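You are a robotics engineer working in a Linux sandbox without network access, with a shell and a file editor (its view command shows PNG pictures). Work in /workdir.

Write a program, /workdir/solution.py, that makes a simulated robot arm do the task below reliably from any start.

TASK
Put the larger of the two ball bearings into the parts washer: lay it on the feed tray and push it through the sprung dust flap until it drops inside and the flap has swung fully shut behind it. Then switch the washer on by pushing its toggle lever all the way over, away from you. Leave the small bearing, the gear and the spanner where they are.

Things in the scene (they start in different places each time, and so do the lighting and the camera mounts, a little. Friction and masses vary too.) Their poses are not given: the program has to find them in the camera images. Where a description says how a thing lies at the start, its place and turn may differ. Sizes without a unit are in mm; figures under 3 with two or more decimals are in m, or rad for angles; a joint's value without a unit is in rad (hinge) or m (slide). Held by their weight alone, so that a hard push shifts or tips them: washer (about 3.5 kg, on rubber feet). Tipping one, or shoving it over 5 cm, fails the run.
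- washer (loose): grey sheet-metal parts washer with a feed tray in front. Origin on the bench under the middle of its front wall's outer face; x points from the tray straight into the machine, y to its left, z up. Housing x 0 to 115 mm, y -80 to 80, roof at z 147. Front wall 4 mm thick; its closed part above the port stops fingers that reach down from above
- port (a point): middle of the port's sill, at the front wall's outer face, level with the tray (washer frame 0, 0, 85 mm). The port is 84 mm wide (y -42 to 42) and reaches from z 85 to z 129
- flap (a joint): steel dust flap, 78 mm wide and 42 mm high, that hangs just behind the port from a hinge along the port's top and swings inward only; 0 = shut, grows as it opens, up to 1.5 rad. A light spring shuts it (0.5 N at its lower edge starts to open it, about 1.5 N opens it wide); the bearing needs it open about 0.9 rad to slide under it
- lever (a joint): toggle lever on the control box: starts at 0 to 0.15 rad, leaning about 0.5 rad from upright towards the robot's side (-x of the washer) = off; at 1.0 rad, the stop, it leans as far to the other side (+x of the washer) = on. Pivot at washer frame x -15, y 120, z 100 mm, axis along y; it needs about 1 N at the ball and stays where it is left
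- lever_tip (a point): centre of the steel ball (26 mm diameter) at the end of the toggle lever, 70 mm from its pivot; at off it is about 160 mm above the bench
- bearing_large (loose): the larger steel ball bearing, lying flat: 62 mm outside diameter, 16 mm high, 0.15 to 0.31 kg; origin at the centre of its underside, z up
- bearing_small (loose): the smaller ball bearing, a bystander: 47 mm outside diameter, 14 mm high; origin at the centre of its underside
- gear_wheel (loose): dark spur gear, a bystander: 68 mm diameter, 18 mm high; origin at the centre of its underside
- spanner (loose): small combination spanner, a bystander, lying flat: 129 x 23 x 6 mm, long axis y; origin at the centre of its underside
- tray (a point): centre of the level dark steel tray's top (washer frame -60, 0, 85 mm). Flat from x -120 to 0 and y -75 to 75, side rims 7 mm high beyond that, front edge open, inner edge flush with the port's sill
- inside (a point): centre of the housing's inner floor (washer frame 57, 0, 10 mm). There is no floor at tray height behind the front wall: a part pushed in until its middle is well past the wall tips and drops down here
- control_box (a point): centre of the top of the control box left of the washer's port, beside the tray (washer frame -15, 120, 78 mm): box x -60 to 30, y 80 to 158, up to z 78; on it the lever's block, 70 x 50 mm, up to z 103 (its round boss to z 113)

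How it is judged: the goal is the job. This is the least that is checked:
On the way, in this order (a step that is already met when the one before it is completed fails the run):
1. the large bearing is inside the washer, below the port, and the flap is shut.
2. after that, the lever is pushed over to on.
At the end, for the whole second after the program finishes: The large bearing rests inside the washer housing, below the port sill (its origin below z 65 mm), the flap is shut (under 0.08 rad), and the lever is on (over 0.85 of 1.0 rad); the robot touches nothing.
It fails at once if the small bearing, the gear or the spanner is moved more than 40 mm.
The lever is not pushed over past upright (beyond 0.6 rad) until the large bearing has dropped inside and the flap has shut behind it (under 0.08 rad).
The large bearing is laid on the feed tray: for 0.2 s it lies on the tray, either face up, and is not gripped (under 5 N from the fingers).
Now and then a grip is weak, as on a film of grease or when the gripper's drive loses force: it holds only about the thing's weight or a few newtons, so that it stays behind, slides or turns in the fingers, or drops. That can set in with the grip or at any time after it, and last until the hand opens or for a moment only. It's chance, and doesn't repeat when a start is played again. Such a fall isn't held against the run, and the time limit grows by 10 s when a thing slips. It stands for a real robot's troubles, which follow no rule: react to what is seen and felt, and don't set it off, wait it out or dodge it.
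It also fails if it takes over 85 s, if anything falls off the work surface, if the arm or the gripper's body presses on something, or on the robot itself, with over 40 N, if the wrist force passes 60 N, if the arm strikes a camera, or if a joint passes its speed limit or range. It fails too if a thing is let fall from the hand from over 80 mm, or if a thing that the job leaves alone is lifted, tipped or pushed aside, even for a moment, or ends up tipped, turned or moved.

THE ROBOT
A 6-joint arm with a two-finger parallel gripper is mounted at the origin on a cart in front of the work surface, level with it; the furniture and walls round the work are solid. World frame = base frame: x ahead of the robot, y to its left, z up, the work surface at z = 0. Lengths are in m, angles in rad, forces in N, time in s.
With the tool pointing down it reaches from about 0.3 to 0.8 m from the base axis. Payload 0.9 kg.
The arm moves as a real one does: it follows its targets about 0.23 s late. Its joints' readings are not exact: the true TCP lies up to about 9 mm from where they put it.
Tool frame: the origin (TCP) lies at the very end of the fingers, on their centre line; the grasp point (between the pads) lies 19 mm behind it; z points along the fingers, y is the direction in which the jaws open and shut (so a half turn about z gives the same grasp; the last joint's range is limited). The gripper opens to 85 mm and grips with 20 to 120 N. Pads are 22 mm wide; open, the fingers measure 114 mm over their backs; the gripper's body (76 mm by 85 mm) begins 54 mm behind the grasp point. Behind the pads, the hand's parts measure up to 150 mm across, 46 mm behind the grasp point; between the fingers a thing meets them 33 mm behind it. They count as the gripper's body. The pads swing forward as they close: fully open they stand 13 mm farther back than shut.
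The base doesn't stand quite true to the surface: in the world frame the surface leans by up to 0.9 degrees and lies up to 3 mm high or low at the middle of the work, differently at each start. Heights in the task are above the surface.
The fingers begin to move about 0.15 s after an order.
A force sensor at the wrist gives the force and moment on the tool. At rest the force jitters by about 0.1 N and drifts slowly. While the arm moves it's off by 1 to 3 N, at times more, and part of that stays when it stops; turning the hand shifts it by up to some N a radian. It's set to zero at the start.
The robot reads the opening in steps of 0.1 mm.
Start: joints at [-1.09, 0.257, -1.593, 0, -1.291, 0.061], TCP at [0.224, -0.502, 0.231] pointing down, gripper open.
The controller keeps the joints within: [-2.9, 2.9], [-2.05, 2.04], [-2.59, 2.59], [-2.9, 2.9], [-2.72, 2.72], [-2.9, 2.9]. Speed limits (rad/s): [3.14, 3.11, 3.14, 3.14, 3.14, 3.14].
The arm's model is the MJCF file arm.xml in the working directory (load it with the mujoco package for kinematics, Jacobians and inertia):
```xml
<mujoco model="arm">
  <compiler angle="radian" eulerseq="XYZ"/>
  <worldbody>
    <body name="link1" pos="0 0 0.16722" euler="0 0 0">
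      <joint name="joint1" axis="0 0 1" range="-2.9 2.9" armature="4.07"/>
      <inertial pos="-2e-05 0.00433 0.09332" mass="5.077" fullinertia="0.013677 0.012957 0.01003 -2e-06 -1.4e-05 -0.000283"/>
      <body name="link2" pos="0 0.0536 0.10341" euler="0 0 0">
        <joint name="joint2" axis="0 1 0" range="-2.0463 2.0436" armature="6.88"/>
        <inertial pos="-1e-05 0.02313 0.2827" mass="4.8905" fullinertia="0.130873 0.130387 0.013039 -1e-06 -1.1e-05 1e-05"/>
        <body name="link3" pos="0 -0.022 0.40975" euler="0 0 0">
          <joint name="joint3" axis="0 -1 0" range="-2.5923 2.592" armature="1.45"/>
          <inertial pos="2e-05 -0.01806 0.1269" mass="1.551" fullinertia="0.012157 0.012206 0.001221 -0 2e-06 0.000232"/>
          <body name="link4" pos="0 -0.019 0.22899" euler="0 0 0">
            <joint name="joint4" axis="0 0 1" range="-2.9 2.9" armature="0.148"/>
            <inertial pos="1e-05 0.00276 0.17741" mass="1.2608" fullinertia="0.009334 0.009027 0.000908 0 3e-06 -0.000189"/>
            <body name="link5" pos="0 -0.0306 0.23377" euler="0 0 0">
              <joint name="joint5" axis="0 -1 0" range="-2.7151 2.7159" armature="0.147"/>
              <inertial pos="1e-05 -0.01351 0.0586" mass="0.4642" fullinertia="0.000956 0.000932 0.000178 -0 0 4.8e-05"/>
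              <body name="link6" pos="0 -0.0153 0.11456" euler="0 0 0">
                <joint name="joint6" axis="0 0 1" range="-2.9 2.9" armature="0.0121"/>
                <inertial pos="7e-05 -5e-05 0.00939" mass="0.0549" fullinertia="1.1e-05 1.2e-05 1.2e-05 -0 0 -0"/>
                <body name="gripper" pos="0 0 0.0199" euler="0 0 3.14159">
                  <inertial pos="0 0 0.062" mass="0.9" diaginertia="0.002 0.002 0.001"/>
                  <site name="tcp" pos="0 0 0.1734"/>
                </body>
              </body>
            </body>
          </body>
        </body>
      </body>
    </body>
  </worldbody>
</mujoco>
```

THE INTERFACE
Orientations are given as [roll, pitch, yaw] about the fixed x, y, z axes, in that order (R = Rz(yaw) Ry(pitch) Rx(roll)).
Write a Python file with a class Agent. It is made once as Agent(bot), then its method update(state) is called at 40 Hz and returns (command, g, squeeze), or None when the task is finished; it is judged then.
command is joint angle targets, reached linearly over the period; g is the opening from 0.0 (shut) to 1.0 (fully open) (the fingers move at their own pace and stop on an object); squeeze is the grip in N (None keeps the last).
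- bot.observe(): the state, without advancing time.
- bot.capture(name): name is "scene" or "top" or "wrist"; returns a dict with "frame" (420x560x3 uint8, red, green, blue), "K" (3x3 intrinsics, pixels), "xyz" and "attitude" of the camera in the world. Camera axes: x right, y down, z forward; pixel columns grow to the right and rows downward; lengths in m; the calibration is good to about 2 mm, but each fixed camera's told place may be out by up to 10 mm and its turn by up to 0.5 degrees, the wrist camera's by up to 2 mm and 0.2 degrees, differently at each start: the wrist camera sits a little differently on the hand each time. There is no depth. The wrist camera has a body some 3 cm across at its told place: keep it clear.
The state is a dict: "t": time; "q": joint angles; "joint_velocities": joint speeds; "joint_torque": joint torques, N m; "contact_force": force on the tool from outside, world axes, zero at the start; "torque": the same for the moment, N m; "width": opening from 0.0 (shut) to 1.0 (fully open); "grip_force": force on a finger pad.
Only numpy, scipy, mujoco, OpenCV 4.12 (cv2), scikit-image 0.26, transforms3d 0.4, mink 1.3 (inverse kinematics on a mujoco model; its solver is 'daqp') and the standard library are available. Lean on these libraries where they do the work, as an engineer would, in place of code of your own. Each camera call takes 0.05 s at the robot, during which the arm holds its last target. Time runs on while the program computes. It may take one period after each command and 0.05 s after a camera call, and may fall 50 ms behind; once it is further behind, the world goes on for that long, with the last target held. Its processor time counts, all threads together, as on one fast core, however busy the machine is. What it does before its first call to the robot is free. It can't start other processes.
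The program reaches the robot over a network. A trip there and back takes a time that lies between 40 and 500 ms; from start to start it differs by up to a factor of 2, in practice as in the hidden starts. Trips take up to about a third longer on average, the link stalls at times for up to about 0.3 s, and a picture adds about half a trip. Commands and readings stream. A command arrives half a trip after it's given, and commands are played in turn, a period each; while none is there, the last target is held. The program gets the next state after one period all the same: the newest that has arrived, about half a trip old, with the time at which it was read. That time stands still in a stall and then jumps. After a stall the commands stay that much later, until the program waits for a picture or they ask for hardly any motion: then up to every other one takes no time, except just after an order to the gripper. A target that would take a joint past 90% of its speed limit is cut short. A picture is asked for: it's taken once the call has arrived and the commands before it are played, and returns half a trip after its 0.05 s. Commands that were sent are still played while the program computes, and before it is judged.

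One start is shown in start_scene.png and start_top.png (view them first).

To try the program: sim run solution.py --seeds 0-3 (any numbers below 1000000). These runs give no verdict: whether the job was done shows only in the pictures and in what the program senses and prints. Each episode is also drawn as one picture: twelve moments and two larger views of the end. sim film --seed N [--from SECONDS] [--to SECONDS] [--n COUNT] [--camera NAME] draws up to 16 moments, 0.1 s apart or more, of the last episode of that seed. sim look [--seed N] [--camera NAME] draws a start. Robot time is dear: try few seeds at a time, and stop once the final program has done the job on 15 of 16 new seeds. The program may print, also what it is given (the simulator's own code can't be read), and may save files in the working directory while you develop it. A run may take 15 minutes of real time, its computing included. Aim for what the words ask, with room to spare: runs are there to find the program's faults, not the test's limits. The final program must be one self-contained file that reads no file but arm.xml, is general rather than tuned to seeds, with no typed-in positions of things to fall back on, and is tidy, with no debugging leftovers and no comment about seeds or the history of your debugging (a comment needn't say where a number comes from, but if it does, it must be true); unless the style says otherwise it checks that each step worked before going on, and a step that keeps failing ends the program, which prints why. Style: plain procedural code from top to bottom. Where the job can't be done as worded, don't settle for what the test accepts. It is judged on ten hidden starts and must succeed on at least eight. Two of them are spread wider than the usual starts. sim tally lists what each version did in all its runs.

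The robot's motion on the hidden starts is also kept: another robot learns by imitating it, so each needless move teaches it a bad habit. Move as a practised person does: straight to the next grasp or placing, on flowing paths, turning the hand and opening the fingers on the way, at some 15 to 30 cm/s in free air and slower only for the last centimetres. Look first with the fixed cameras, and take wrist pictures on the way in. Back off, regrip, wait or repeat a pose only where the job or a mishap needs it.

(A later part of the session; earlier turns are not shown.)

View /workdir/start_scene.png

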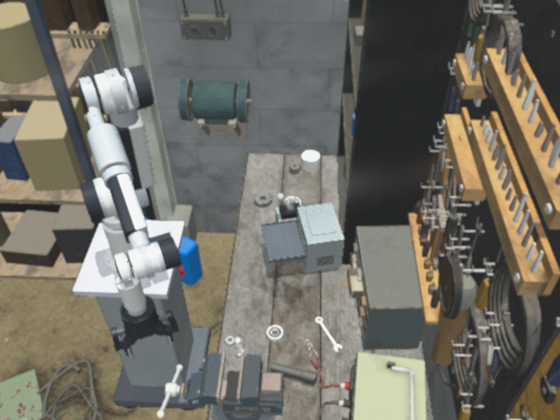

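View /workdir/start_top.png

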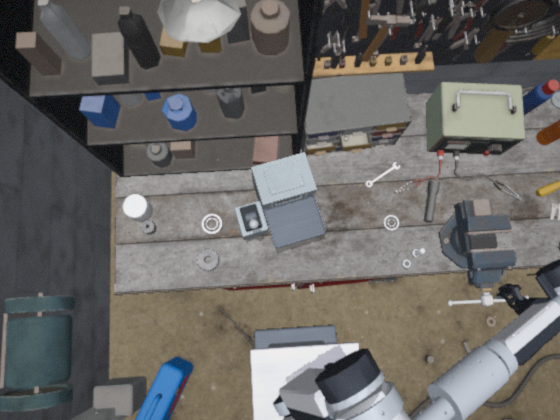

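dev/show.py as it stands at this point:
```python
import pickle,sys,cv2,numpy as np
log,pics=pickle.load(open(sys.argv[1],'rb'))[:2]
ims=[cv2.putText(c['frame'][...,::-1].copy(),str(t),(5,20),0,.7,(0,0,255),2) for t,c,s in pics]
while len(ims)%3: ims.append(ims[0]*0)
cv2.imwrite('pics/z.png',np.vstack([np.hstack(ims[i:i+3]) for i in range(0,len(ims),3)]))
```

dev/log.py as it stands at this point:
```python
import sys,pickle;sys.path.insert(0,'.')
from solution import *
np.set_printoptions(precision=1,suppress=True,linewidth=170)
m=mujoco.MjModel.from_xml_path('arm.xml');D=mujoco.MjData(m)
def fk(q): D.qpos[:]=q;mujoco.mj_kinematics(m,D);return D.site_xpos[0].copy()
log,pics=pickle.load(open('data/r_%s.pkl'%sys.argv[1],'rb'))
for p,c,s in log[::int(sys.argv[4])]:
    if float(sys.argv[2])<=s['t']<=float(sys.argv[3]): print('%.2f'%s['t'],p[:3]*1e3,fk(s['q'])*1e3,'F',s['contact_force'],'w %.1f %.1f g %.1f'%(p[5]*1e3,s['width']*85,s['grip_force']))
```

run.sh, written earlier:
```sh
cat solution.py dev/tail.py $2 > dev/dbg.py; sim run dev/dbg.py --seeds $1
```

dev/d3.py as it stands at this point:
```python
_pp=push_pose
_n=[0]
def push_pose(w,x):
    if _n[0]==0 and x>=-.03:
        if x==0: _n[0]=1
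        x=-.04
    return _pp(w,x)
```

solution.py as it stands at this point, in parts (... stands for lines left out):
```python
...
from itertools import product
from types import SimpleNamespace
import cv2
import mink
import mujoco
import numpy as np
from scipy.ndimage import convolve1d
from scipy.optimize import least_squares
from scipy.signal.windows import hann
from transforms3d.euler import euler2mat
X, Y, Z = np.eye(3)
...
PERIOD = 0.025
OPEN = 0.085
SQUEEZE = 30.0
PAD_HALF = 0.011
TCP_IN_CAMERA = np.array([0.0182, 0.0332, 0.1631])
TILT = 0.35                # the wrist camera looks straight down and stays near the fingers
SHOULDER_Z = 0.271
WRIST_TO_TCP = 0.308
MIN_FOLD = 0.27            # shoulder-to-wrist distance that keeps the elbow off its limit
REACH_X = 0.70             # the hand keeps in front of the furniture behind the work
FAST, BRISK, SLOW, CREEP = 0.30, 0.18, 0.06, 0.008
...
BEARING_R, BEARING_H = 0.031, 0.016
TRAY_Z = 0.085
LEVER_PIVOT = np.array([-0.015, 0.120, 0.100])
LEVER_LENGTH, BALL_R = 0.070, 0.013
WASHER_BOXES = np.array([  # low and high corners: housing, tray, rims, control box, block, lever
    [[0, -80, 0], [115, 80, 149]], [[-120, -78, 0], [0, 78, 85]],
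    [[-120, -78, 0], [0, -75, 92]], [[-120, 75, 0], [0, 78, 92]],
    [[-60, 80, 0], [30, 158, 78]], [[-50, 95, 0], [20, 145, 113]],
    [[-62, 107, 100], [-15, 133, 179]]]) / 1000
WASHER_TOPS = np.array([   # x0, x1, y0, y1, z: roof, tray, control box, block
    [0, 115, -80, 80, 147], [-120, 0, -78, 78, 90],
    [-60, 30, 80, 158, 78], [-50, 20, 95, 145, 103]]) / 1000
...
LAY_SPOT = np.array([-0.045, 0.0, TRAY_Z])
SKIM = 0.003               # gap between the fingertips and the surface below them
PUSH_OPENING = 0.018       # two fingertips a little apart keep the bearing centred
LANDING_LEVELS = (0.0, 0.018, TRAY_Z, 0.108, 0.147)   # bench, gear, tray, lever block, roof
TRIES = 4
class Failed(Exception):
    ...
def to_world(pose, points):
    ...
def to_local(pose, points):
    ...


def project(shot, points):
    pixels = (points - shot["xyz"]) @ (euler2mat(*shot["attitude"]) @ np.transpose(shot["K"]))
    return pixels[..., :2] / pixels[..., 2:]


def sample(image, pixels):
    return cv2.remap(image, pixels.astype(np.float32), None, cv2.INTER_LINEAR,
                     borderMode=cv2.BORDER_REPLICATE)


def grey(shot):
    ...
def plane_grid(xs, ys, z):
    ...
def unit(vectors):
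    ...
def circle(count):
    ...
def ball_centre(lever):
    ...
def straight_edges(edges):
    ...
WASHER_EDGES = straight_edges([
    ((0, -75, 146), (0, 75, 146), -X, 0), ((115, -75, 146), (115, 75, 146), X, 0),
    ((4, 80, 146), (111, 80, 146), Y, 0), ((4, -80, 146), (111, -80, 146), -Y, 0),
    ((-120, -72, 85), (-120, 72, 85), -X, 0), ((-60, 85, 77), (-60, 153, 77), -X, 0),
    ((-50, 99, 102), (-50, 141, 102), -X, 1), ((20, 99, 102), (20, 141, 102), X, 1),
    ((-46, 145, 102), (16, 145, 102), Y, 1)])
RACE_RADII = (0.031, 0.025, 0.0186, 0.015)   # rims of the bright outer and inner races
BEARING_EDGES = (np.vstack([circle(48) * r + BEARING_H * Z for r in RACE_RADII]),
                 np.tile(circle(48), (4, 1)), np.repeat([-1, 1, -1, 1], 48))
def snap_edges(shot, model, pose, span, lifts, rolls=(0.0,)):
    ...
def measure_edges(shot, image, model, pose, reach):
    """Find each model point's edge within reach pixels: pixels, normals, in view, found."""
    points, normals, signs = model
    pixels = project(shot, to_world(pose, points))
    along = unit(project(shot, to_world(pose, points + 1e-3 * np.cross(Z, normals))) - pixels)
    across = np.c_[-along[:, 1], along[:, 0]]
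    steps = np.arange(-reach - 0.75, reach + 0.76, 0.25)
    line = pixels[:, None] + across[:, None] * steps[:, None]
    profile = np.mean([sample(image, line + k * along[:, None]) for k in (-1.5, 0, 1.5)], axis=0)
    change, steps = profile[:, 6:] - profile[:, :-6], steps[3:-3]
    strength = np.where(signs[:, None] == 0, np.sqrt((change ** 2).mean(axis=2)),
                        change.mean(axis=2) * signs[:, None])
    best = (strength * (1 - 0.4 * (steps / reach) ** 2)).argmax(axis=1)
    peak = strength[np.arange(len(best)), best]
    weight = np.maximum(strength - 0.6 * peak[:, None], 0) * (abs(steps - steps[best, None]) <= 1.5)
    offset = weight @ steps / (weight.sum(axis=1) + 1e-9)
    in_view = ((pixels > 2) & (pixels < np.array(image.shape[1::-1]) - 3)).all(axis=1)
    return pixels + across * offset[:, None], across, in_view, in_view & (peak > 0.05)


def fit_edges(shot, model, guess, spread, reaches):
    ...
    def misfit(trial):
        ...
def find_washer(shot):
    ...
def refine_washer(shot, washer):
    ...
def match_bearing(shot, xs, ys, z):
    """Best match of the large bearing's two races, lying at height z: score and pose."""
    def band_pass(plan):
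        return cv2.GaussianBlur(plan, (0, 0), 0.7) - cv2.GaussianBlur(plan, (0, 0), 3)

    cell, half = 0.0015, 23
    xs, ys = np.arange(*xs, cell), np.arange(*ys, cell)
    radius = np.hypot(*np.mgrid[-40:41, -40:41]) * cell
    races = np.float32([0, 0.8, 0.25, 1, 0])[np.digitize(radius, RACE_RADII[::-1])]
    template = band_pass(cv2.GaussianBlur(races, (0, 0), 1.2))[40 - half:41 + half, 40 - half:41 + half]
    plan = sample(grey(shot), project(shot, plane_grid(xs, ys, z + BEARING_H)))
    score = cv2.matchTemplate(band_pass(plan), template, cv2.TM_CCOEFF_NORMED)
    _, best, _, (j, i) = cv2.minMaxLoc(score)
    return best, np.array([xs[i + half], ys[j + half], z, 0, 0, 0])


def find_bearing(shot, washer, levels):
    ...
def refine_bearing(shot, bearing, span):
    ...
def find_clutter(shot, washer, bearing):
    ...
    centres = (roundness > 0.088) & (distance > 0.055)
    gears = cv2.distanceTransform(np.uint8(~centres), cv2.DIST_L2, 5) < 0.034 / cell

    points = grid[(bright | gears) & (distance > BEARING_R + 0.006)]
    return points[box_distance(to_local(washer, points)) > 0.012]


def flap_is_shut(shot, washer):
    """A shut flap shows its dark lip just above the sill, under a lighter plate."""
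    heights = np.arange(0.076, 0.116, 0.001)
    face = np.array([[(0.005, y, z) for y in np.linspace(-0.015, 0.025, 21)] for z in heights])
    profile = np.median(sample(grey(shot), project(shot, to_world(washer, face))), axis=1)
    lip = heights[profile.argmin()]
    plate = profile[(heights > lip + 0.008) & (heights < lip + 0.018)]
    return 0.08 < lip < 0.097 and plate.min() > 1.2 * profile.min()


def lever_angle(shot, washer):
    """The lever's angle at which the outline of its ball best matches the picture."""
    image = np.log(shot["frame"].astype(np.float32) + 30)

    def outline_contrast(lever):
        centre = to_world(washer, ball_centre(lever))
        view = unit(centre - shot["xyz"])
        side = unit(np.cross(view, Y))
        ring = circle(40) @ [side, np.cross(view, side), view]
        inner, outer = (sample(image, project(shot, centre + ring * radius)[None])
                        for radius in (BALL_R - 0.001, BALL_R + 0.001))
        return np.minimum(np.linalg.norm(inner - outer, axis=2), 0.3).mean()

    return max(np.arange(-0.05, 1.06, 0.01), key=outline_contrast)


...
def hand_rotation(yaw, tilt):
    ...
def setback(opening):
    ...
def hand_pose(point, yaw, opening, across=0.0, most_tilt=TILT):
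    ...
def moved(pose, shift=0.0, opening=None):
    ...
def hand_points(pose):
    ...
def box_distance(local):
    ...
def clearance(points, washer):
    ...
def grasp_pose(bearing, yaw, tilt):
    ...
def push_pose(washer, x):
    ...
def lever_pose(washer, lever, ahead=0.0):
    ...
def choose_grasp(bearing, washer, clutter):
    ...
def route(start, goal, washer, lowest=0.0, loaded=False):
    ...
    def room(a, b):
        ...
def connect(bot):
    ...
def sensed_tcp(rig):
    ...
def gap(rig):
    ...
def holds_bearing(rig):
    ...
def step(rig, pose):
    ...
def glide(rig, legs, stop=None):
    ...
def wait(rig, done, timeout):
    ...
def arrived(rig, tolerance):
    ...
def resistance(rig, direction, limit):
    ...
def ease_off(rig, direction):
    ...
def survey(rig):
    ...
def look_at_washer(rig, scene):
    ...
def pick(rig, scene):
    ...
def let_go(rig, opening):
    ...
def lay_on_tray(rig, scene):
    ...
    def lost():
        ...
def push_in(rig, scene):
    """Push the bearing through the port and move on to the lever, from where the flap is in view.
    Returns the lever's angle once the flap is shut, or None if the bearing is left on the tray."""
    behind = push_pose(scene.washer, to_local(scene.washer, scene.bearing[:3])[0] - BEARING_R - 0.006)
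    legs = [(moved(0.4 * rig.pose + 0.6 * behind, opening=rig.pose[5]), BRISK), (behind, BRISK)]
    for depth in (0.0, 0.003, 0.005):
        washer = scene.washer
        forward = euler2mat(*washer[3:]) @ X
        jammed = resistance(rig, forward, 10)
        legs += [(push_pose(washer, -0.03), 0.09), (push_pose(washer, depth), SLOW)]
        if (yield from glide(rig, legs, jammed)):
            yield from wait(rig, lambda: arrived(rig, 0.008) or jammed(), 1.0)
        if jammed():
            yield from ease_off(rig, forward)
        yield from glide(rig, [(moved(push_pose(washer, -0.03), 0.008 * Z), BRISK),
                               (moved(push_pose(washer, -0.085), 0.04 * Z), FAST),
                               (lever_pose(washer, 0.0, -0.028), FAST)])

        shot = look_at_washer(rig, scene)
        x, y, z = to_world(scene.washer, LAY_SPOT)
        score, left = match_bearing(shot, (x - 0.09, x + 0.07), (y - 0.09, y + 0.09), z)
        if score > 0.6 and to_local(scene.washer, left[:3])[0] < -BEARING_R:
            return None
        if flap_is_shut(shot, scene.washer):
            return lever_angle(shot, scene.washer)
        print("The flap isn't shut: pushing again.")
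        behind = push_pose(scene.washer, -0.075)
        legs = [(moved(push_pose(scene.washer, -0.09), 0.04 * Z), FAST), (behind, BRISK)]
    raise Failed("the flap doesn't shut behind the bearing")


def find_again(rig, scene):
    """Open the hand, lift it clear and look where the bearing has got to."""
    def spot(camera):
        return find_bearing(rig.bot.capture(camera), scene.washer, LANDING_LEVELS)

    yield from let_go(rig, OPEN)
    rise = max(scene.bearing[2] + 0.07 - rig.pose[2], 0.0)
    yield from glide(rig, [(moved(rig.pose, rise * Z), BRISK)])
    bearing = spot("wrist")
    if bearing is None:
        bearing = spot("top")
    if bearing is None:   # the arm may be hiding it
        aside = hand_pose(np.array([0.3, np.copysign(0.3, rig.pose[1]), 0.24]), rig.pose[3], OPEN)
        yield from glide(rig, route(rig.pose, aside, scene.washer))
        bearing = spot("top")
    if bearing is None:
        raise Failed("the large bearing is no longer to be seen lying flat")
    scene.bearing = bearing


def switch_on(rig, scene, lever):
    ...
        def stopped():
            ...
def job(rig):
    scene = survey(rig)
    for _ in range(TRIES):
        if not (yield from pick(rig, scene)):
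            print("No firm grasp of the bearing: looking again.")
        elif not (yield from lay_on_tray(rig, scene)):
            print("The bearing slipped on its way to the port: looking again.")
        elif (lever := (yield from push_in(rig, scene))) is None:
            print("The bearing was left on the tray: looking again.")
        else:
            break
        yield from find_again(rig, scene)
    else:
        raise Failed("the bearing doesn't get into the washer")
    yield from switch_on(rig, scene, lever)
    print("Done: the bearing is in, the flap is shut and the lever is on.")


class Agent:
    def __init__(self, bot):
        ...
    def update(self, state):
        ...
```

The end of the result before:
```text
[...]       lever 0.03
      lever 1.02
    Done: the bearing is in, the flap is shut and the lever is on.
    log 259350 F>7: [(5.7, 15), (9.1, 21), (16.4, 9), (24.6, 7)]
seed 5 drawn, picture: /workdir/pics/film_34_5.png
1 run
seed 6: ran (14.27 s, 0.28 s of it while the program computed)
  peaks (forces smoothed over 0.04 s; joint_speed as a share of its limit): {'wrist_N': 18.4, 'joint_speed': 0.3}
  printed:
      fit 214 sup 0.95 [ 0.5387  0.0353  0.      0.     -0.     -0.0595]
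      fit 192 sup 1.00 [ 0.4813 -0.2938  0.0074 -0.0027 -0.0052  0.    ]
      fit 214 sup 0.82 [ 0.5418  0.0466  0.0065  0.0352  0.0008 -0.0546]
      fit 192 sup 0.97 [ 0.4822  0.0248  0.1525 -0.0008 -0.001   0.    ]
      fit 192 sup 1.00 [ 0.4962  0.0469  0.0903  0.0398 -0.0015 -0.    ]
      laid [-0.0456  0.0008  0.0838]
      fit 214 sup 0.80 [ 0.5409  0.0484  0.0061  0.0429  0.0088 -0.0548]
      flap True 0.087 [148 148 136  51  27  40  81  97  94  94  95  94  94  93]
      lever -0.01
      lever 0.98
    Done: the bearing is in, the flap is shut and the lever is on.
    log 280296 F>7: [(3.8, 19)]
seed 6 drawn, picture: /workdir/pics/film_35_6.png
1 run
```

```bash
cd /workdir; python dev/show.py data/r_280296.pkl; cp pics/z.png pics/z2.png;  python dev/show.py data/r_259350.pkl; python dev/log.py 280296 8.3 10.6 4;echo; python dev/log.py 259350 8.3 9.8 2; echo; python dev/log.py 259350 23.4 25.3 4
```

View /workdir/pics/z2.png

View /workdir/pics/z.png

```text
8.35 [458.1  48.1  98.1] [459.3  48.2  97.4] F [-3.6 -1.  -0.4] w 18.0 37.0 g 0.0
8.44 [467.   47.6  98.1] [456.2  48.4  97.8] F [-3.8 -0.4 -0.8] w 18.0 26.0 g 0.0
8.55 [476.   47.1  98.1] [455.7  48.4  98.1] F [-3.6 -0.7 -0.4] w 18.0 18.7 g 0.0
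8.65 [484.8  46.6  98.1] [459.   48.8  98.6] F [-3.9 -0.4 -0.1] w 18.0 18.0 g 0.2
8.74 [490.5  46.3  98.1] [465.6  48.6  98.8] F [-4.  -0.1 -0.2] w 18.0 18.0 g 0.1
8.85 [491.5  46.2  98.1] [474.4  47.9  98.4] F [-4.5 -1.1  0.5] w 18.0 18.0 g 0.3
8.95 [491.5  46.2  98.1] [481.5  47.1  98. ] F [-5.6  0.2  1.2] w 18.0 18.0 g 0.8
9.04 [492.2  46.2  98.7] [485.9  46.5  97.8] F [-4.8 -0.7  1.6] w 18.0 18.0 g 1.0
9.15 [494.   46.1 104.8] [488.7  46.3  97.9] F [-5.7 -0.6  1. ] w 18.0 18.0 g 1.0
9.25 [480.5  46.8 118.1] [490.1  46.2  98.2] F [-5.2 -1.2 -1.1] w 18.0 18.0 g 0.8
9.34 [457.7  50.9 132.1] [490.7  46.   99.4] F [-3.5 -0.9 -2.2] w 17.6 18.0 g 0.4
9.45 [448.2  69.2 140.9] [488.1  45.2 106.1] F [-2.8 -0.6 -1.5] w 14.9 18.0 g 0.0
9.55 [448.8  98.1 145.8] [478.4  46.9 118.2] F [-3.3 -0.9 -0.8] w 10.4 18.0 g 0.0
9.65 [450.2 127.7 150.3] [466.7  55.9 129.7] F [-3.4 -1.  -1. ] w 5.9 16.7 g 0.0
9.74 [451.4 154.3 154.4] [460.3  71.2 137.7] F [-3.5 -2.1  1.2] w 1.8 13.2 g 0.0
9.85 [452.  165.6 156.2] [454.2  94.9 142.3] F [-5.1 -0.7 -1.7] w 0.1 8.5 g 0.0
9.95 [452.  166.3 156.3] [453.9 119.9 149.2] F [-4.3 -1.2 -1.7] w 0.0 4.0 g 0.0
10.29 [455.9 166.2 156.5] [452.5 160.8 156. ] F [-3.6 -0.8 -0.8] w 0.0 0.0 g 0.0
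10.39 [469.1 165.8 157. ] [452.4 163.2 156.2] F [-4.4 -1.  -1.3] w 0.0 0.0 g 0.0
10.49 [480.7 165.3 158.6] [453.9 164.7 156.6] F [-4.1 -0.2 -1. ] w 0.0 0.0 g 0.0
10.59 [487.9 164.7 162.3] [459.7 166.5 157.3] F [-4.2 -1.5 -0.6] w 0.0 0.0 g 0.0

8.31 [520.4  11.9 136.8] [515.8  14.8 147.6] F [-3.  -1.7 -4.2] w 62.0 59.0 g 32.7
8.37 [524.4  11.3 129.8] [515.7  14.2 146.9] F [-2.7 -1.9 -4. ] w 62.0 59.0 g 32.7
8.42 [528.8  10.6 122.2] [515.7  13.8 146.5] F [-2.8 -1.7 -4.2] w 62.0 59.0 g 32.7
8.47 [532.5  10.  115.3] [515.9  13.6 146. ] F [-2.9 -1.4 -3.7] w 62.0 59.0 g 32.7
8.52 [534.9   9.6 109.8] [516.5  13.3 144.9] F [-3.4 -1.6 -3.6] w 62.0 59.0 g 32.7
8.56 [535.9   9.5 105.7] [517.3  13.1 143.2] F [-2.3 -0.6 -3.6] w 62.0 59.0 g 32.7
8.61 [536.1   9.5 102.5] [518.4  12.6 139.6] F [-3.1 -1.1 -2.6] w 62.0 59.0 g 32.8
8.66 [536.1   9.5  99.5] [519.8  12.  134.4] F [-3.5 -1.4 -3.8] w 62.0 59.0 g 32.8
8.71 [536.1   9.5  96.5] [522.   11.4 128.8] F [-2.3 -2.5 -3.9] w 62.0 59.5 g 17.7
8.76 [536.1   9.5  93.6] [525.2  10.9 123.7] F [-1.9 -2.  -0.5] w 62.0 66.0 g 0.0
8.82 [536.1   9.5  94. ] [528.7  10.4 118.1] F [-2.9 -1.7 -0.6] w 62.0 72.0 g 0.0
8.86 [536.1   9.5  97. ] [530.4  10.1 114.2] F [-2.7 -2.1 -1.6] w 62.0 68.8 g 0.0
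8.92 [536.1   9.5 104.5] [532.1  10.  109.3] F [-3.  -1.7 -1.3] w 62.0 60.6 g 0.0
8.96 [536.1   9.5 116.3] [533.1  10.  106.3] F [-3.2 -1.6 -0.6] w 62.0 54.4 g 0.0
9.01 [536.1   9.5 128.9] [534.3  10.1 103.3] F [-3.5 -2.2 -1.3] w 62.0 47.0 g 0.0
9.06 [536.1   9.5 138. ] [535.3  10.2 101.2] F [-3.2 -1.1  3.5] w 62.0 39.4 g 2.5
9.12 [536.1   9.5 142.4] [537.6  10.2 101.7] F [-3.   2.4 11.8] w 62.0 30.7 g 10.9
9.16 [536.1   9.5 143.5] [538.4  10.3 102.4] F [-2.6  1.6  7.7] w 62.0 24.4 g 10.6
9.22 [536.1   9.5 143.6] [536.9   9.7 103.6] F [-3.3 -1.5 -2.5] w 85.0 15.5 g 0.3
9.27 [536.1   9.5 143.6] [535.    9.3 107.1] F [-3.7 -1.9 -1.9] w 85.0 8.0 g 0.0
9.31 [536.1   9.5 143.6] [534.9   9.1 112.3] F [-3.4 -1.9 -1.4] w 85.0 1.8 g 0.0
9.36 [536.1   9.5 143.6] [535.8   9.2 119.7] F [-2.5 -1.1 -0.4] w 85.0 0.0 g 0.0
9.42 [536.1   9.5 143.6] [536.6   9.3 127.4] F [-3.5 -0.9 -1. ] w 85.0 0.0 g 0.0
9.46 [536.1   9.5 143.6] [536.8   9.4 131.7] F [-3.4 -1.3 -1.1] w 85.0 0.0 g 0.0
9.51 [536.1   9.5 143.6] [536.8   9.4 135.4] F [-3.3 -2.4 -0.7] w 85.0 0.6 g 0.0
9.56 [536.1   9.5 143.6] [536.7   9.4 137.8] F [-3.  -2.  -0.8] w 85.0 7.2 g 0.0
9.61 [536.1   9.5 143.6] [536.4   9.4 139.4] F [-3.  -2.  -0.1] w 85.0 14.5 g 0.0
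9.67 [536.1   9.5 143.6] [536.2   9.4 140.6] F [-2.9 -2.  -0.8] w 85.0 23.1 g 0.0
9.71 [536.1   9.5 143.6] [536.1   9.4 141.2] F [-2.6 -1.7 -0.9] w 85.0 29.4 g 0.0
9.76 [536.1   9.5 143.6] [536.    9.4 141.7] F [-2.8 -1.9 -0.9] w 85.0 36.9 g 0.0

23.42 [566.7 123.7 164.9] [537.1 127.  162.8] F [-4.  -2.  -0.6] w 0.0 0.0 g 0.6
23.52 [574.2 123.  162.7] [544.8 126.1 164.8] F [-5.  -1.  -0.5] w 0.0 0.0 g 0.5
23.61 [579.5 122.6 160.8] [552.  125.4 165.5] F [-5.9 -2.5 -1.6] w 0.0 0.0 g 0.5
23.72 [581.  122.5 160.1] [560.4 124.5 165. ] F [-5.7 -1.5 -1.3] w 0.0 0.0 g 0.4
23.81 [581.8 122.4 159.7] [566.9 123.7 163.7] F [-4.2 -2.4 -1.9] w 0.0 0.0 g 0.4
23.92 [582.5 122.3 159.3] [572.8 122.7 161.7] F [-4.2 -1.1 -0.6] w 0.0 0.0 g 0.4
24.01 [583.2 122.3 159. ] [576.2 122.3 160.6] F [-4.6 -2.1 -0.4] w 0.0 0.0 g 0.3
24.11 [583.9 122.2 158.6] [578.7 122.2 160. ] F [-4.2 -2.9 -1.4] w 0.0 0.0 g 0.5
24.21 [584.6 122.2 158.2] [580.4 122.1 159.5] F [-4.5 -2.7 -1.5] w 0.0 0.0 g 0.6
24.31 [585.3 122.1 157.9] [581.6 122.1 159.2] F [-4.3 -2.8 -1.9] w 0.0 -0.0 g 0.6
24.41 [585.7 122.1 157.7] [582.5 122.1 158.8] F [-6.4 -2.3 -0.4] w 0.0 -0.0 g 1.3
24.51 [580.7 122.3 159.4] [583.2 122.2 158.6] F [-9.2 -1.8  1.7] w 0.0 -0.0 g 2.4
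24.61 [569.8 123.4 163.5] [584.  122.4 158.4] F [-9.6 -1.1  2.6] w 0.0 -0.0 g 2.7
24.71 [553.8 125.1 169.4] [584.  122.4 158.3] F [-9.7 -1.3  2.2] w 0.0 0.0 g 2.7
24.81 [544.2 126.1 172.9] [583.3 122.2 158.4] F [-6.8 -2.1  0.4] w 0.0 0.0 g 1.9
24.91 [542.8 126.3 173.4] [577.4 122.3 160.3] F [-2.3 -1.8 -1.8] w 0.0 0.0 g 0.0
```

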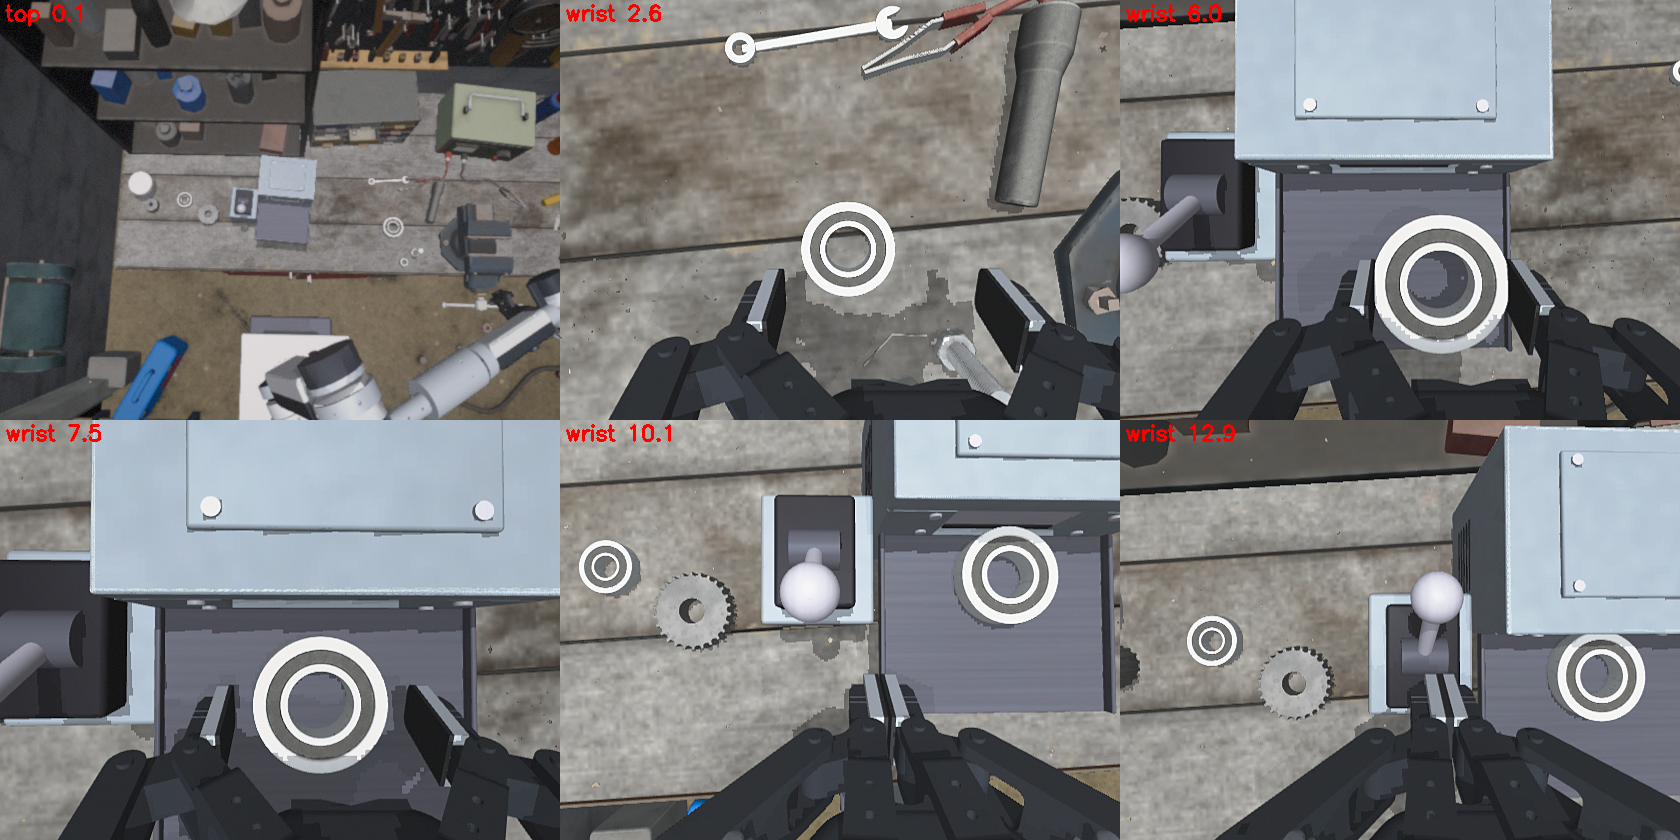

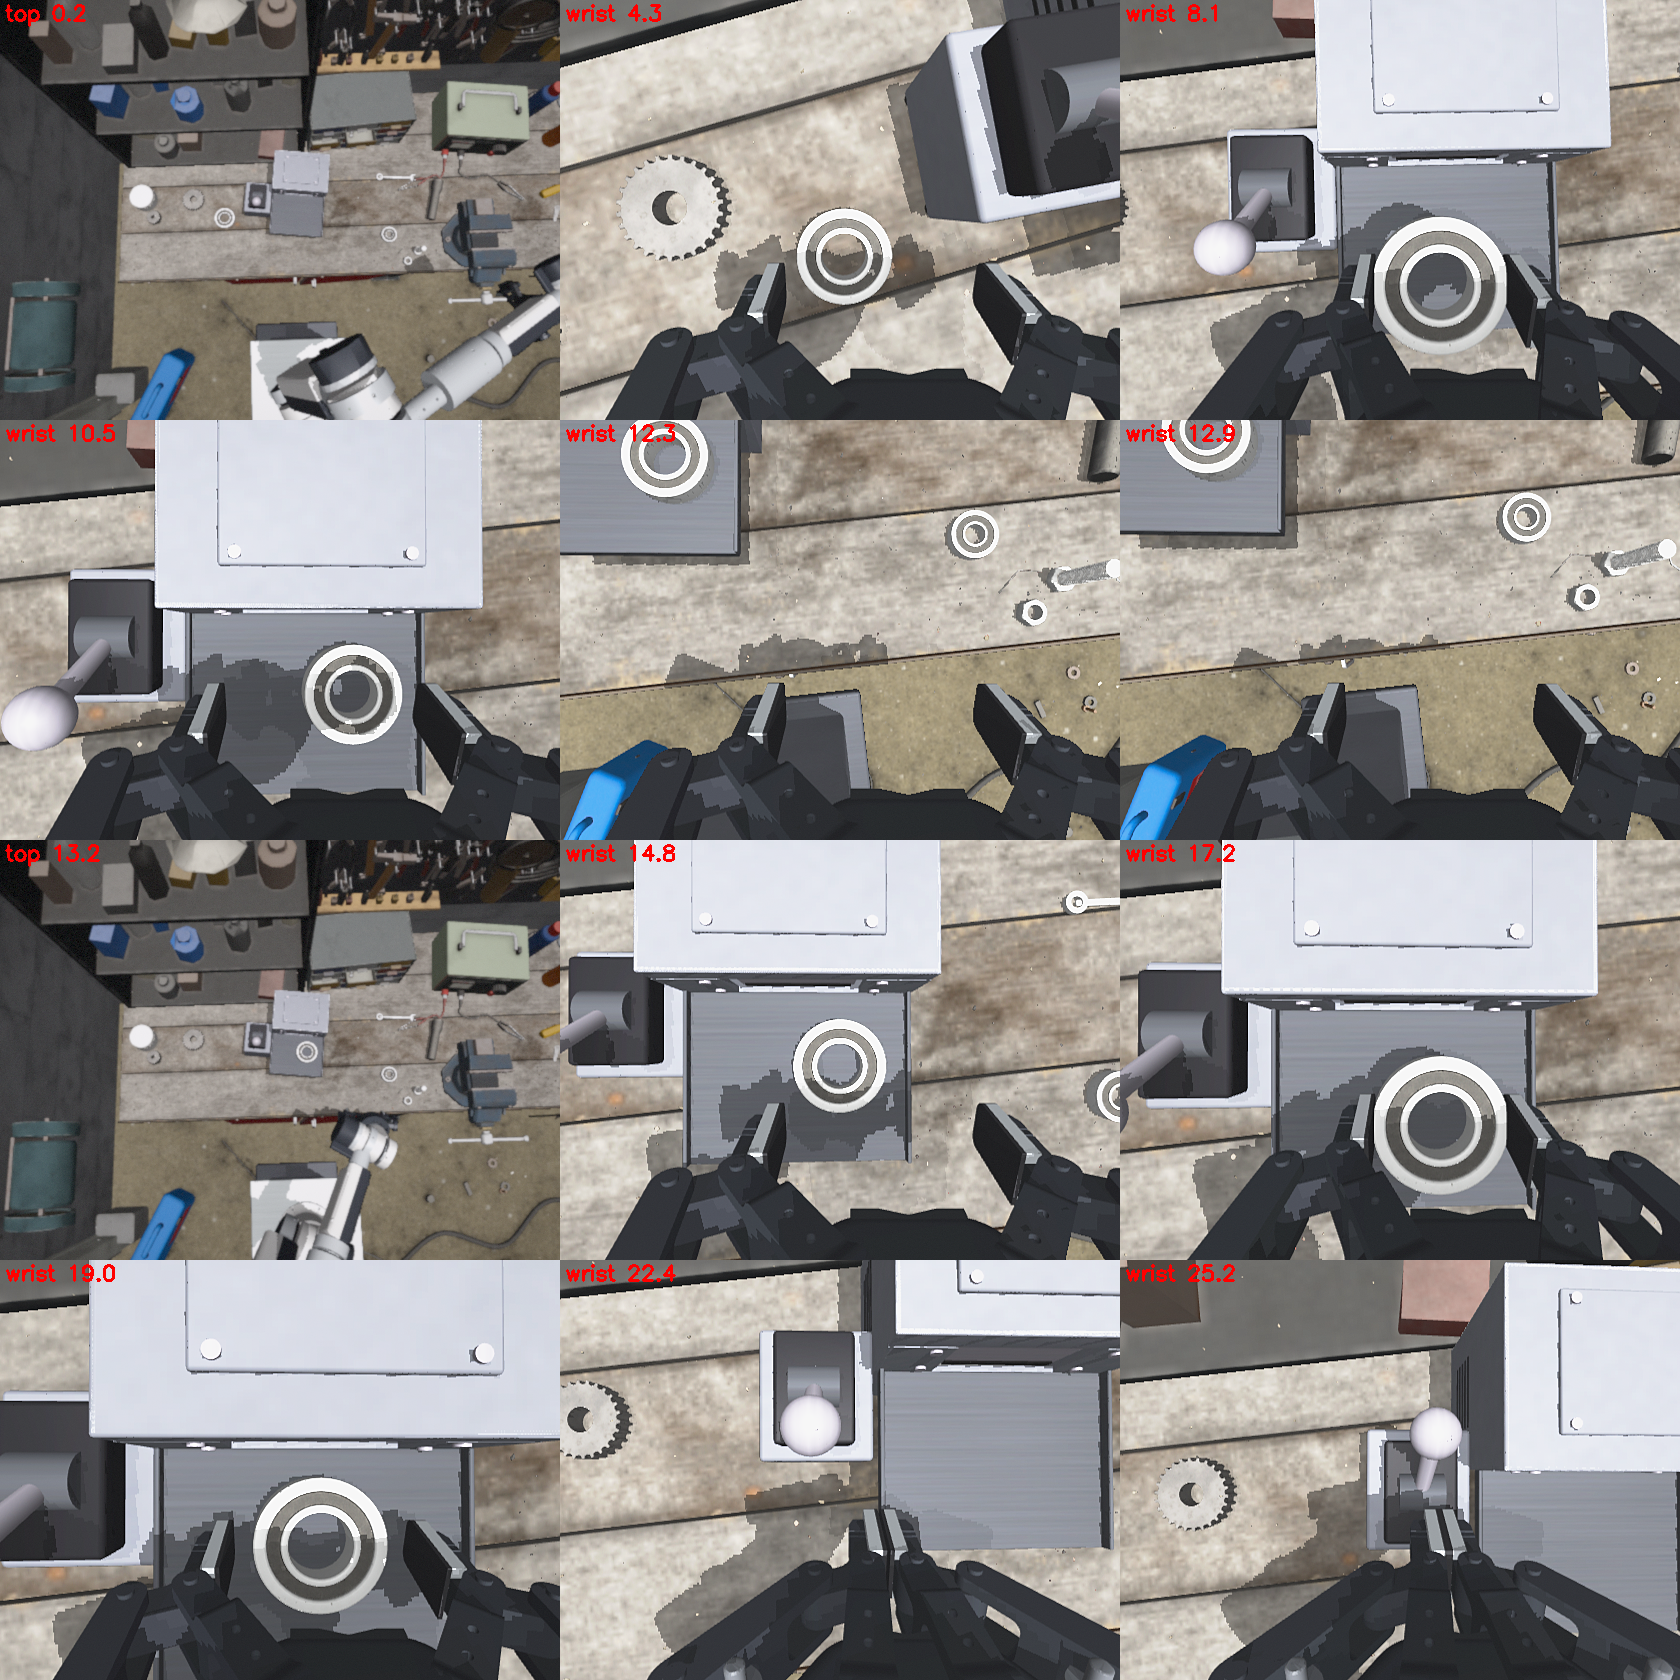

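```bash
cd /workdir; python - <<'E'
s=open('solution.py').read()
def rep(a,b):
    global s
    assert s.count(a)==1,a
    s=s.replace(a,b)
rep('''    plan = sample(grey(shot), project(shot, plane_grid(xs, ys, z + BEARING_H)))
    score = cv2.matchTemplate(band_pass(plan), template, cv2.TM_CCOEFF_NORMED)
''','''    pixels = project(shot, plane_grid(xs, ys, z + BEARING_H))
    plan = band_pass(np.log(sample(grey(shot), pixels) + 30))
    score = cv2.matchTemplate(plan, template, cv2.TM_CCOEFF_NORMED)
    score *= in_picture(shot, pixels[half:-half, half:-half], 20)
''')
rep("    in_view = ((pixels > 2) & (pixels < np.array(image.shape[1::-1]) - 3)).all(axis=1)\n","    in_view = in_picture(shot, pixels, 2)\n")
rep('''def sample(image''','''def in_picture(shot, pixels, margin):
    size = np.array(shot["frame"].shape[1::-1])
    return ((pixels > margin) & (pixels < size - 1 - margin)).all(axis=-1)


def sample(image''')
open('solution.py','w').write(s)
E
cat > dev/t7.py <<'E'
import sys,pickle,glob,time;sys.path.insert(0,'.')
from solution import *
np.set_printoptions(precision=3,suppress=True,linewidth=200)
print([round(match_bearing(pickle.load(open(f,'rb'))['top'],(.27,.75),(-.52,.57),0)[0],2) for f in sorted(glob.glob('data/cap*'))])
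for fn in sorted(glob.glob('data/r_*')):
    pics=pickle.load(open(fn,'rb'))[1];print(fn)
    for tag,c,s in pics[1:]:
        sc,b=max((match_bearing(c,(.27,.75),(-.52,.57),z+.003) for z in LANDING_LEVELS),key=lambda m:m[0])
        print('  ',tag,'%.2f'%sc,b[:3],refine_bearing(c,b,.004) is not None)
E
python dev/t7.py
```

```text
[0.88, 0.88, 0.85, 0.89, 0.9, 0.89, 0.91, 0.92, 0.9, 0.9, 0.9, 0.86, 0.77, 0.89, 0.87, 0.86, 0.89, 0.92, 0.88, 0.91, 0.89, 0.89, 0.87, 0.88]
data/r_259350.pkl
   wrist 4.3 0.81 [0.525 0.236 0.003] True
   wrist 8.1 0.60 [0.51  0.029 0.15 ] True
   wrist 10.5 0.75 [ 0.522 -0.016  0.088] True
   wrist 12.3 0.86 [ 0.519 -0.022  0.088] True
   wrist 12.9 0.28 [ 0.453 -0.27   0.003] False
   top 13.2 0.94 [ 0.512 -0.021  0.088] True
   wrist 14.8 0.78 [ 0.522 -0.018  0.088] True
   wrist 17.2 0.78 [ 0.492 -0.013  0.021] False
   wrist 19.0 0.73 [0.531 0.011 0.088] True
   wrist 22.4 0.41 [0.588 0.338 0.003] False
   wrist 25.2 0.44 [0.588 0.336 0.003] False
data/r_263596.pkl
   wrist 4.5 0.76 [0.428 0.371 0.003] True
   wrist 8.5 0.76 [0.455 0.015 0.15 ] True
   wrist 10.1 0.71 [ 0.477 -0.003  0.088] True
   wrist 13.4 0.33 [0.335 0.027 0.021] False
   wrist 16.1 0.29 [0.552 0.335 0.003] False
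data/r_266259.pkl
   wrist 2.9 0.75 [ 0.515 -0.204  0.003] True
   wrist 6.3 0.70 [ 0.485 -0.034  0.15 ] True
   wrist 7.8 0.71 [ 0.5   -0.016  0.088] True
   wrist 11.1 0.45 [0.422 0.306 0.003] False
   wrist 13.9 0.33 [ 0.708 -0.042  0.003] False
data/r_280296.pkl
   wrist 2.6 0.77 [ 0.482 -0.294  0.003] True
   wrist 6.0 0.82 [0.482 0.024 0.15 ] True
   wrist 7.5 0.84 [0.497 0.045 0.088] True
   wrist 10.1 0.81 [0.512 0.041 0.088] True
   wrist 12.9 0.84 [0.512 0.041 0.088] True
data/r_285803.pkl
   wrist 4.2 0.87 [0.57  0.195 0.003] True
   wrist 7.8 0.47 [ 0.503 -0.034  0.15 ] True
   wrist 9.4 0.83 [ 0.521 -0.049  0.088] True
   wrist 12.8 0.30 [ 0.348 -0.022  0.021] False
   wrist 15.6 0.30 [ 0.404 -0.018  0.021] False
data/r_295598.pkl
   wrist 3.6 0.82 [ 0.453 -0.196  0.003] True
   wrist 7.4 0.64 [ 0.483 -0.079  0.15 ] True
   wrist 9.0 0.90 [ 0.498 -0.066  0.088] True
   wrist 12.4 0.30 [0.408 0.263 0.003] False
   wrist 15.2 0.37 [0.41  0.263 0.003] False
data/r_297691.pkl
   wrist 4.2 0.84 [0.455 0.251 0.003] True
   wrist 7.2 0.79 [0.455 0.249 0.003] True
   wrist 8.1 0.83 [0.455 0.249 0.003] True
   wrist 12.0 0.69 [ 0.486 -0.076  0.15 ] True
   wrist 13.7 0.79 [ 0.509 -0.093  0.088] True
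   wrist 17.1 0.35 [ 0.363 -0.085  0.021] False
   wrist 19.9 0.30 [ 0.432 -0.033  0.088] False
```

```bash
cd /workdir; python - <<'E'
s=open('solution.py').read()
def rep(a,b):
    global s
    assert s.count(a)==1,a
    s=s.replace(a,b)
a=s.index('def flap_is_shut');b=s.index('def lever_angle')
s=s[:a]+'''def flap_is_shut(shot, washer):
    """A shut flap shows its lip as a narrow dark stripe just above the sill."""
    heights = np.arange(0.068, 0.112, 0.001)
    face = np.array([[(0.005, y, z) for y in np.linspace(-0.015, 0.025, 21)] for z in heights])
    profile = np.median(sample(grey(shot), project(shot, to_world(washer, face))), axis=1)
    lips = [i for i, z in enumerate(heights) if 0.08 < z < 0.097]
    return any(min(profile[i - 8], profile[i + 8], profile[i + 13]) > 1.25 * profile[i] for i in lips)


def bearing_on_tray(shot, washer):
    """Where, in the washer's frame, the bearing is seen on the tray or in the port, or None."""
    x, y, z = to_world(washer, LAY_SPOT)
    score, bearing = match_bearing(shot, (x - 0.12, x + 0.1), (y - 0.12, y + 0.12), z)
    return to_local(washer, bearing[:3]) if score > 0.55 else None


'''+s[b:]
a=s.index('        x, y, z = to_world(scene.washer, LAY_SPOT)\n        score, left');b=s.index('def find_again')
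s=s[:a]+'''        left = bearing_on_tray(shot, scene.washer)
        if left is None and flap_is_shut(shot, scene.washer):
            return lever_angle(shot, scene.washer)
        if left is not None and abs(left[1]) > 0.012:
            return None
        print("The bearing isn't in behind a shut flap: pushing again.")
        rear = (-BEARING_R if left is None else left[0]) - BEARING_R
        behind = push_pose(scene.washer, rear - 0.008)
        legs = [(moved(push_pose(scene.washer, min(rear - 0.01, -0.085)), 0.04 * Z), FAST), (behind, BRISK)]
    raise Failed("the bearing doesn't drop in behind the flap")


'''+s[b:]
rep("or None if the bearing is left on the tray.","or None if the bearing has missed the port.")
rep("The bearing was left on the tray: looking again.","The bearing missed the port: looking again.")
open('solution.py','w').write(s)
E
sed -i 's/x=-.04$/x=-.036/; s/if x==0: _n\[0\]=1/if x==0: _n[0]=1/' dev/d3.py
cat > dev/d3.py <<'E'
_pp=push_pose
_n=[0]
def push_pose(w,x):
    if _n[0]<3 and x>=-.03: _n[0]+=1;x=-.031
    return _pp(w,x)
E
(cat dev/drop.py; echo "WHEN=lambda l,p:l[2]>.19 and l[1]<.17") > dev/d4.py
sh dev/run.sh 7 dev/d3.py; sh dev/run.sh 9 dev/d1.py;  sh dev/run.sh 10 dev/d4.py
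```

```text
seed 7: ran (20.94 s, 0.45 s of it while the program computed)
  peaks (forces smoothed over 0.04 s; joint_speed as a share of its limit): {'wrist_N': 11.64, 'joint_speed': 0.35}
  printed:
      fit 214 sup 0.96 [ 0.4732  0.0744  0.      0.     -0.     -0.1368]
      fit 192 sup 1.00 [ 0.3989  0.4176  0.0093  0.0166 -0.0179 -0.    ]
      fit 214 sup 0.75 [ 0.4756  0.0858  0.004   0.048  -0.0077 -0.1296]
      fit 192 sup 0.90 [ 0.4121  0.1061  0.1622  0.0207 -0.0172  0.    ]
      fit 192 sup 0.93 [ 0.4294  0.088   0.0872  0.0557 -0.0196 -0.    ]
      laid [-0.0455  0.0002  0.0836]
      fit 214 sup 0.85 [ 0.4746  0.0887  0.0017  0.0654  0.0059 -0.1256]
    The bearing isn't in behind a shut flap: pushing again.
      fit 214 sup 0.82 [ 0.4748  0.0885  0.0022  0.0635  0.0036 -0.1257]
      flap True 0.088 [179 114 106  69  24  30  55  88  88  88  88  88  87  88]
      lever 0.01
      lever 0.98
    Done: the bearing is in, the flap is shut and the lever is on.
    log 270744 F>7: [(6.1, 15)]
seed 7 drawn, picture: /workdir/pics/film_36_7.png
1 run
seed 9: ran (22.18 s, 0.47 s of it while the program computed)
  peaks (forces smoothed over 0.04 s; joint_speed as a share of its limit): {'wrist_N': 21.38, 'joint_speed': 0.33}
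  printed:
      fit 214 sup 1.00 [ 0.4966 -0.0986  0.      0.     -0.      0.1345]
      fit 192 sup 1.00 [ 0.4869  0.3349  0.0023  0.0014 -0.0024  0.    ]
    INJECT 6.6917 [0.0433 0.3531 0.1719]
    The bearing slipped on its way to the port: looking again.
      fit 192 sup 1.00 [ 0.4476  0.2365  0.0029 -0.0015 -0.0017  0.    ]
      fit 214 sup 0.78 [ 0.4908 -0.0995  0.0032  0.0165  0.0049  0.1441]
      fit 192 sup 0.97 [ 0.4267 -0.0917  0.1534  0.0017  0.0019 -0.    ]
      fit 192 sup 1.00 [ 0.4466 -0.1078  0.0873  0.029   0.0062  0.    ]
      laid [-0.0453 -0.0005  0.0839]
      fit 214 sup 0.73 [ 0.4894 -0.097   0.0035  0.0275  0.0158  0.1454]
      flap True 0.087 [136 135 145 107  48  59  81 109 108 108 109 108 109 110]
      lever 0.11
      lever 0.99
    Done: the bearing is in, the flap is shut and the lever is on.
    log 273490 F>7: [(5.8, 22), (10.4, 25)]
seed 9 drawn, picture: /workdir/pics/film_37_9.png
1 run
seed 10: ran (23.75 s, 0.49 s of it while the program computed)
  peaks (forces smoothed over 0.04 s; joint_speed as a share of its limit): {'wrist_N': 19.38, 'joint_speed': 0.5}
  printed:
      fit 214 sup 0.99 [ 0.5095 -0.1181  0.      0.      0.     -0.0728]
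      fit 192 sup 0.99 [ 0.519  -0.2903  0.0024  0.0159 -0.0056 -0.    ]
    INJECT 5.2667 [ 0.0132 -0.1508  0.19  ]
    The bearing slipped on its way to the port: looking again.
      fit 192 sup 0.98 [ 0.5116 -0.2864  0.0021 -0.0113  0.0086  0.    ]
    The bearing slipped on its way to the port: looking again.
      fit 192 sup 0.99 [ 0.5089 -0.2818  0.0021  0.0014  0.0044 -0.    ]
      fit 214 sup 0.82 [ 0.5155 -0.1141  0.0019  0.0342  0.0024 -0.0567]
      fit 192 sup 0.90 [ 0.4586 -0.1293  0.1531  0.0112  0.0026  0.    ]
      fit 192 sup 0.91 [ 0.4701 -0.1142  0.0859  0.0407 -0.0037  0.    ]
      laid [-0.0455  0.0002  0.0839]
      fit 214 sup 0.80 [ 0.5159 -0.1126  0.0029  0.0392  0.0012 -0.0575]
      flap True 0.086 [218 213 138  44  40  53 113 122 123 123 121 123 124 124]
      lever 0.05
      lever 0.99
    Done: the bearing is in, the flap is shut and the lever is on.
    log 286498 F>7: [(4.4, 9), (9.0, 19), (12.7, 18)]
seed 10 drawn, picture: /workdir/pics/film_38_10.png
1 run
```

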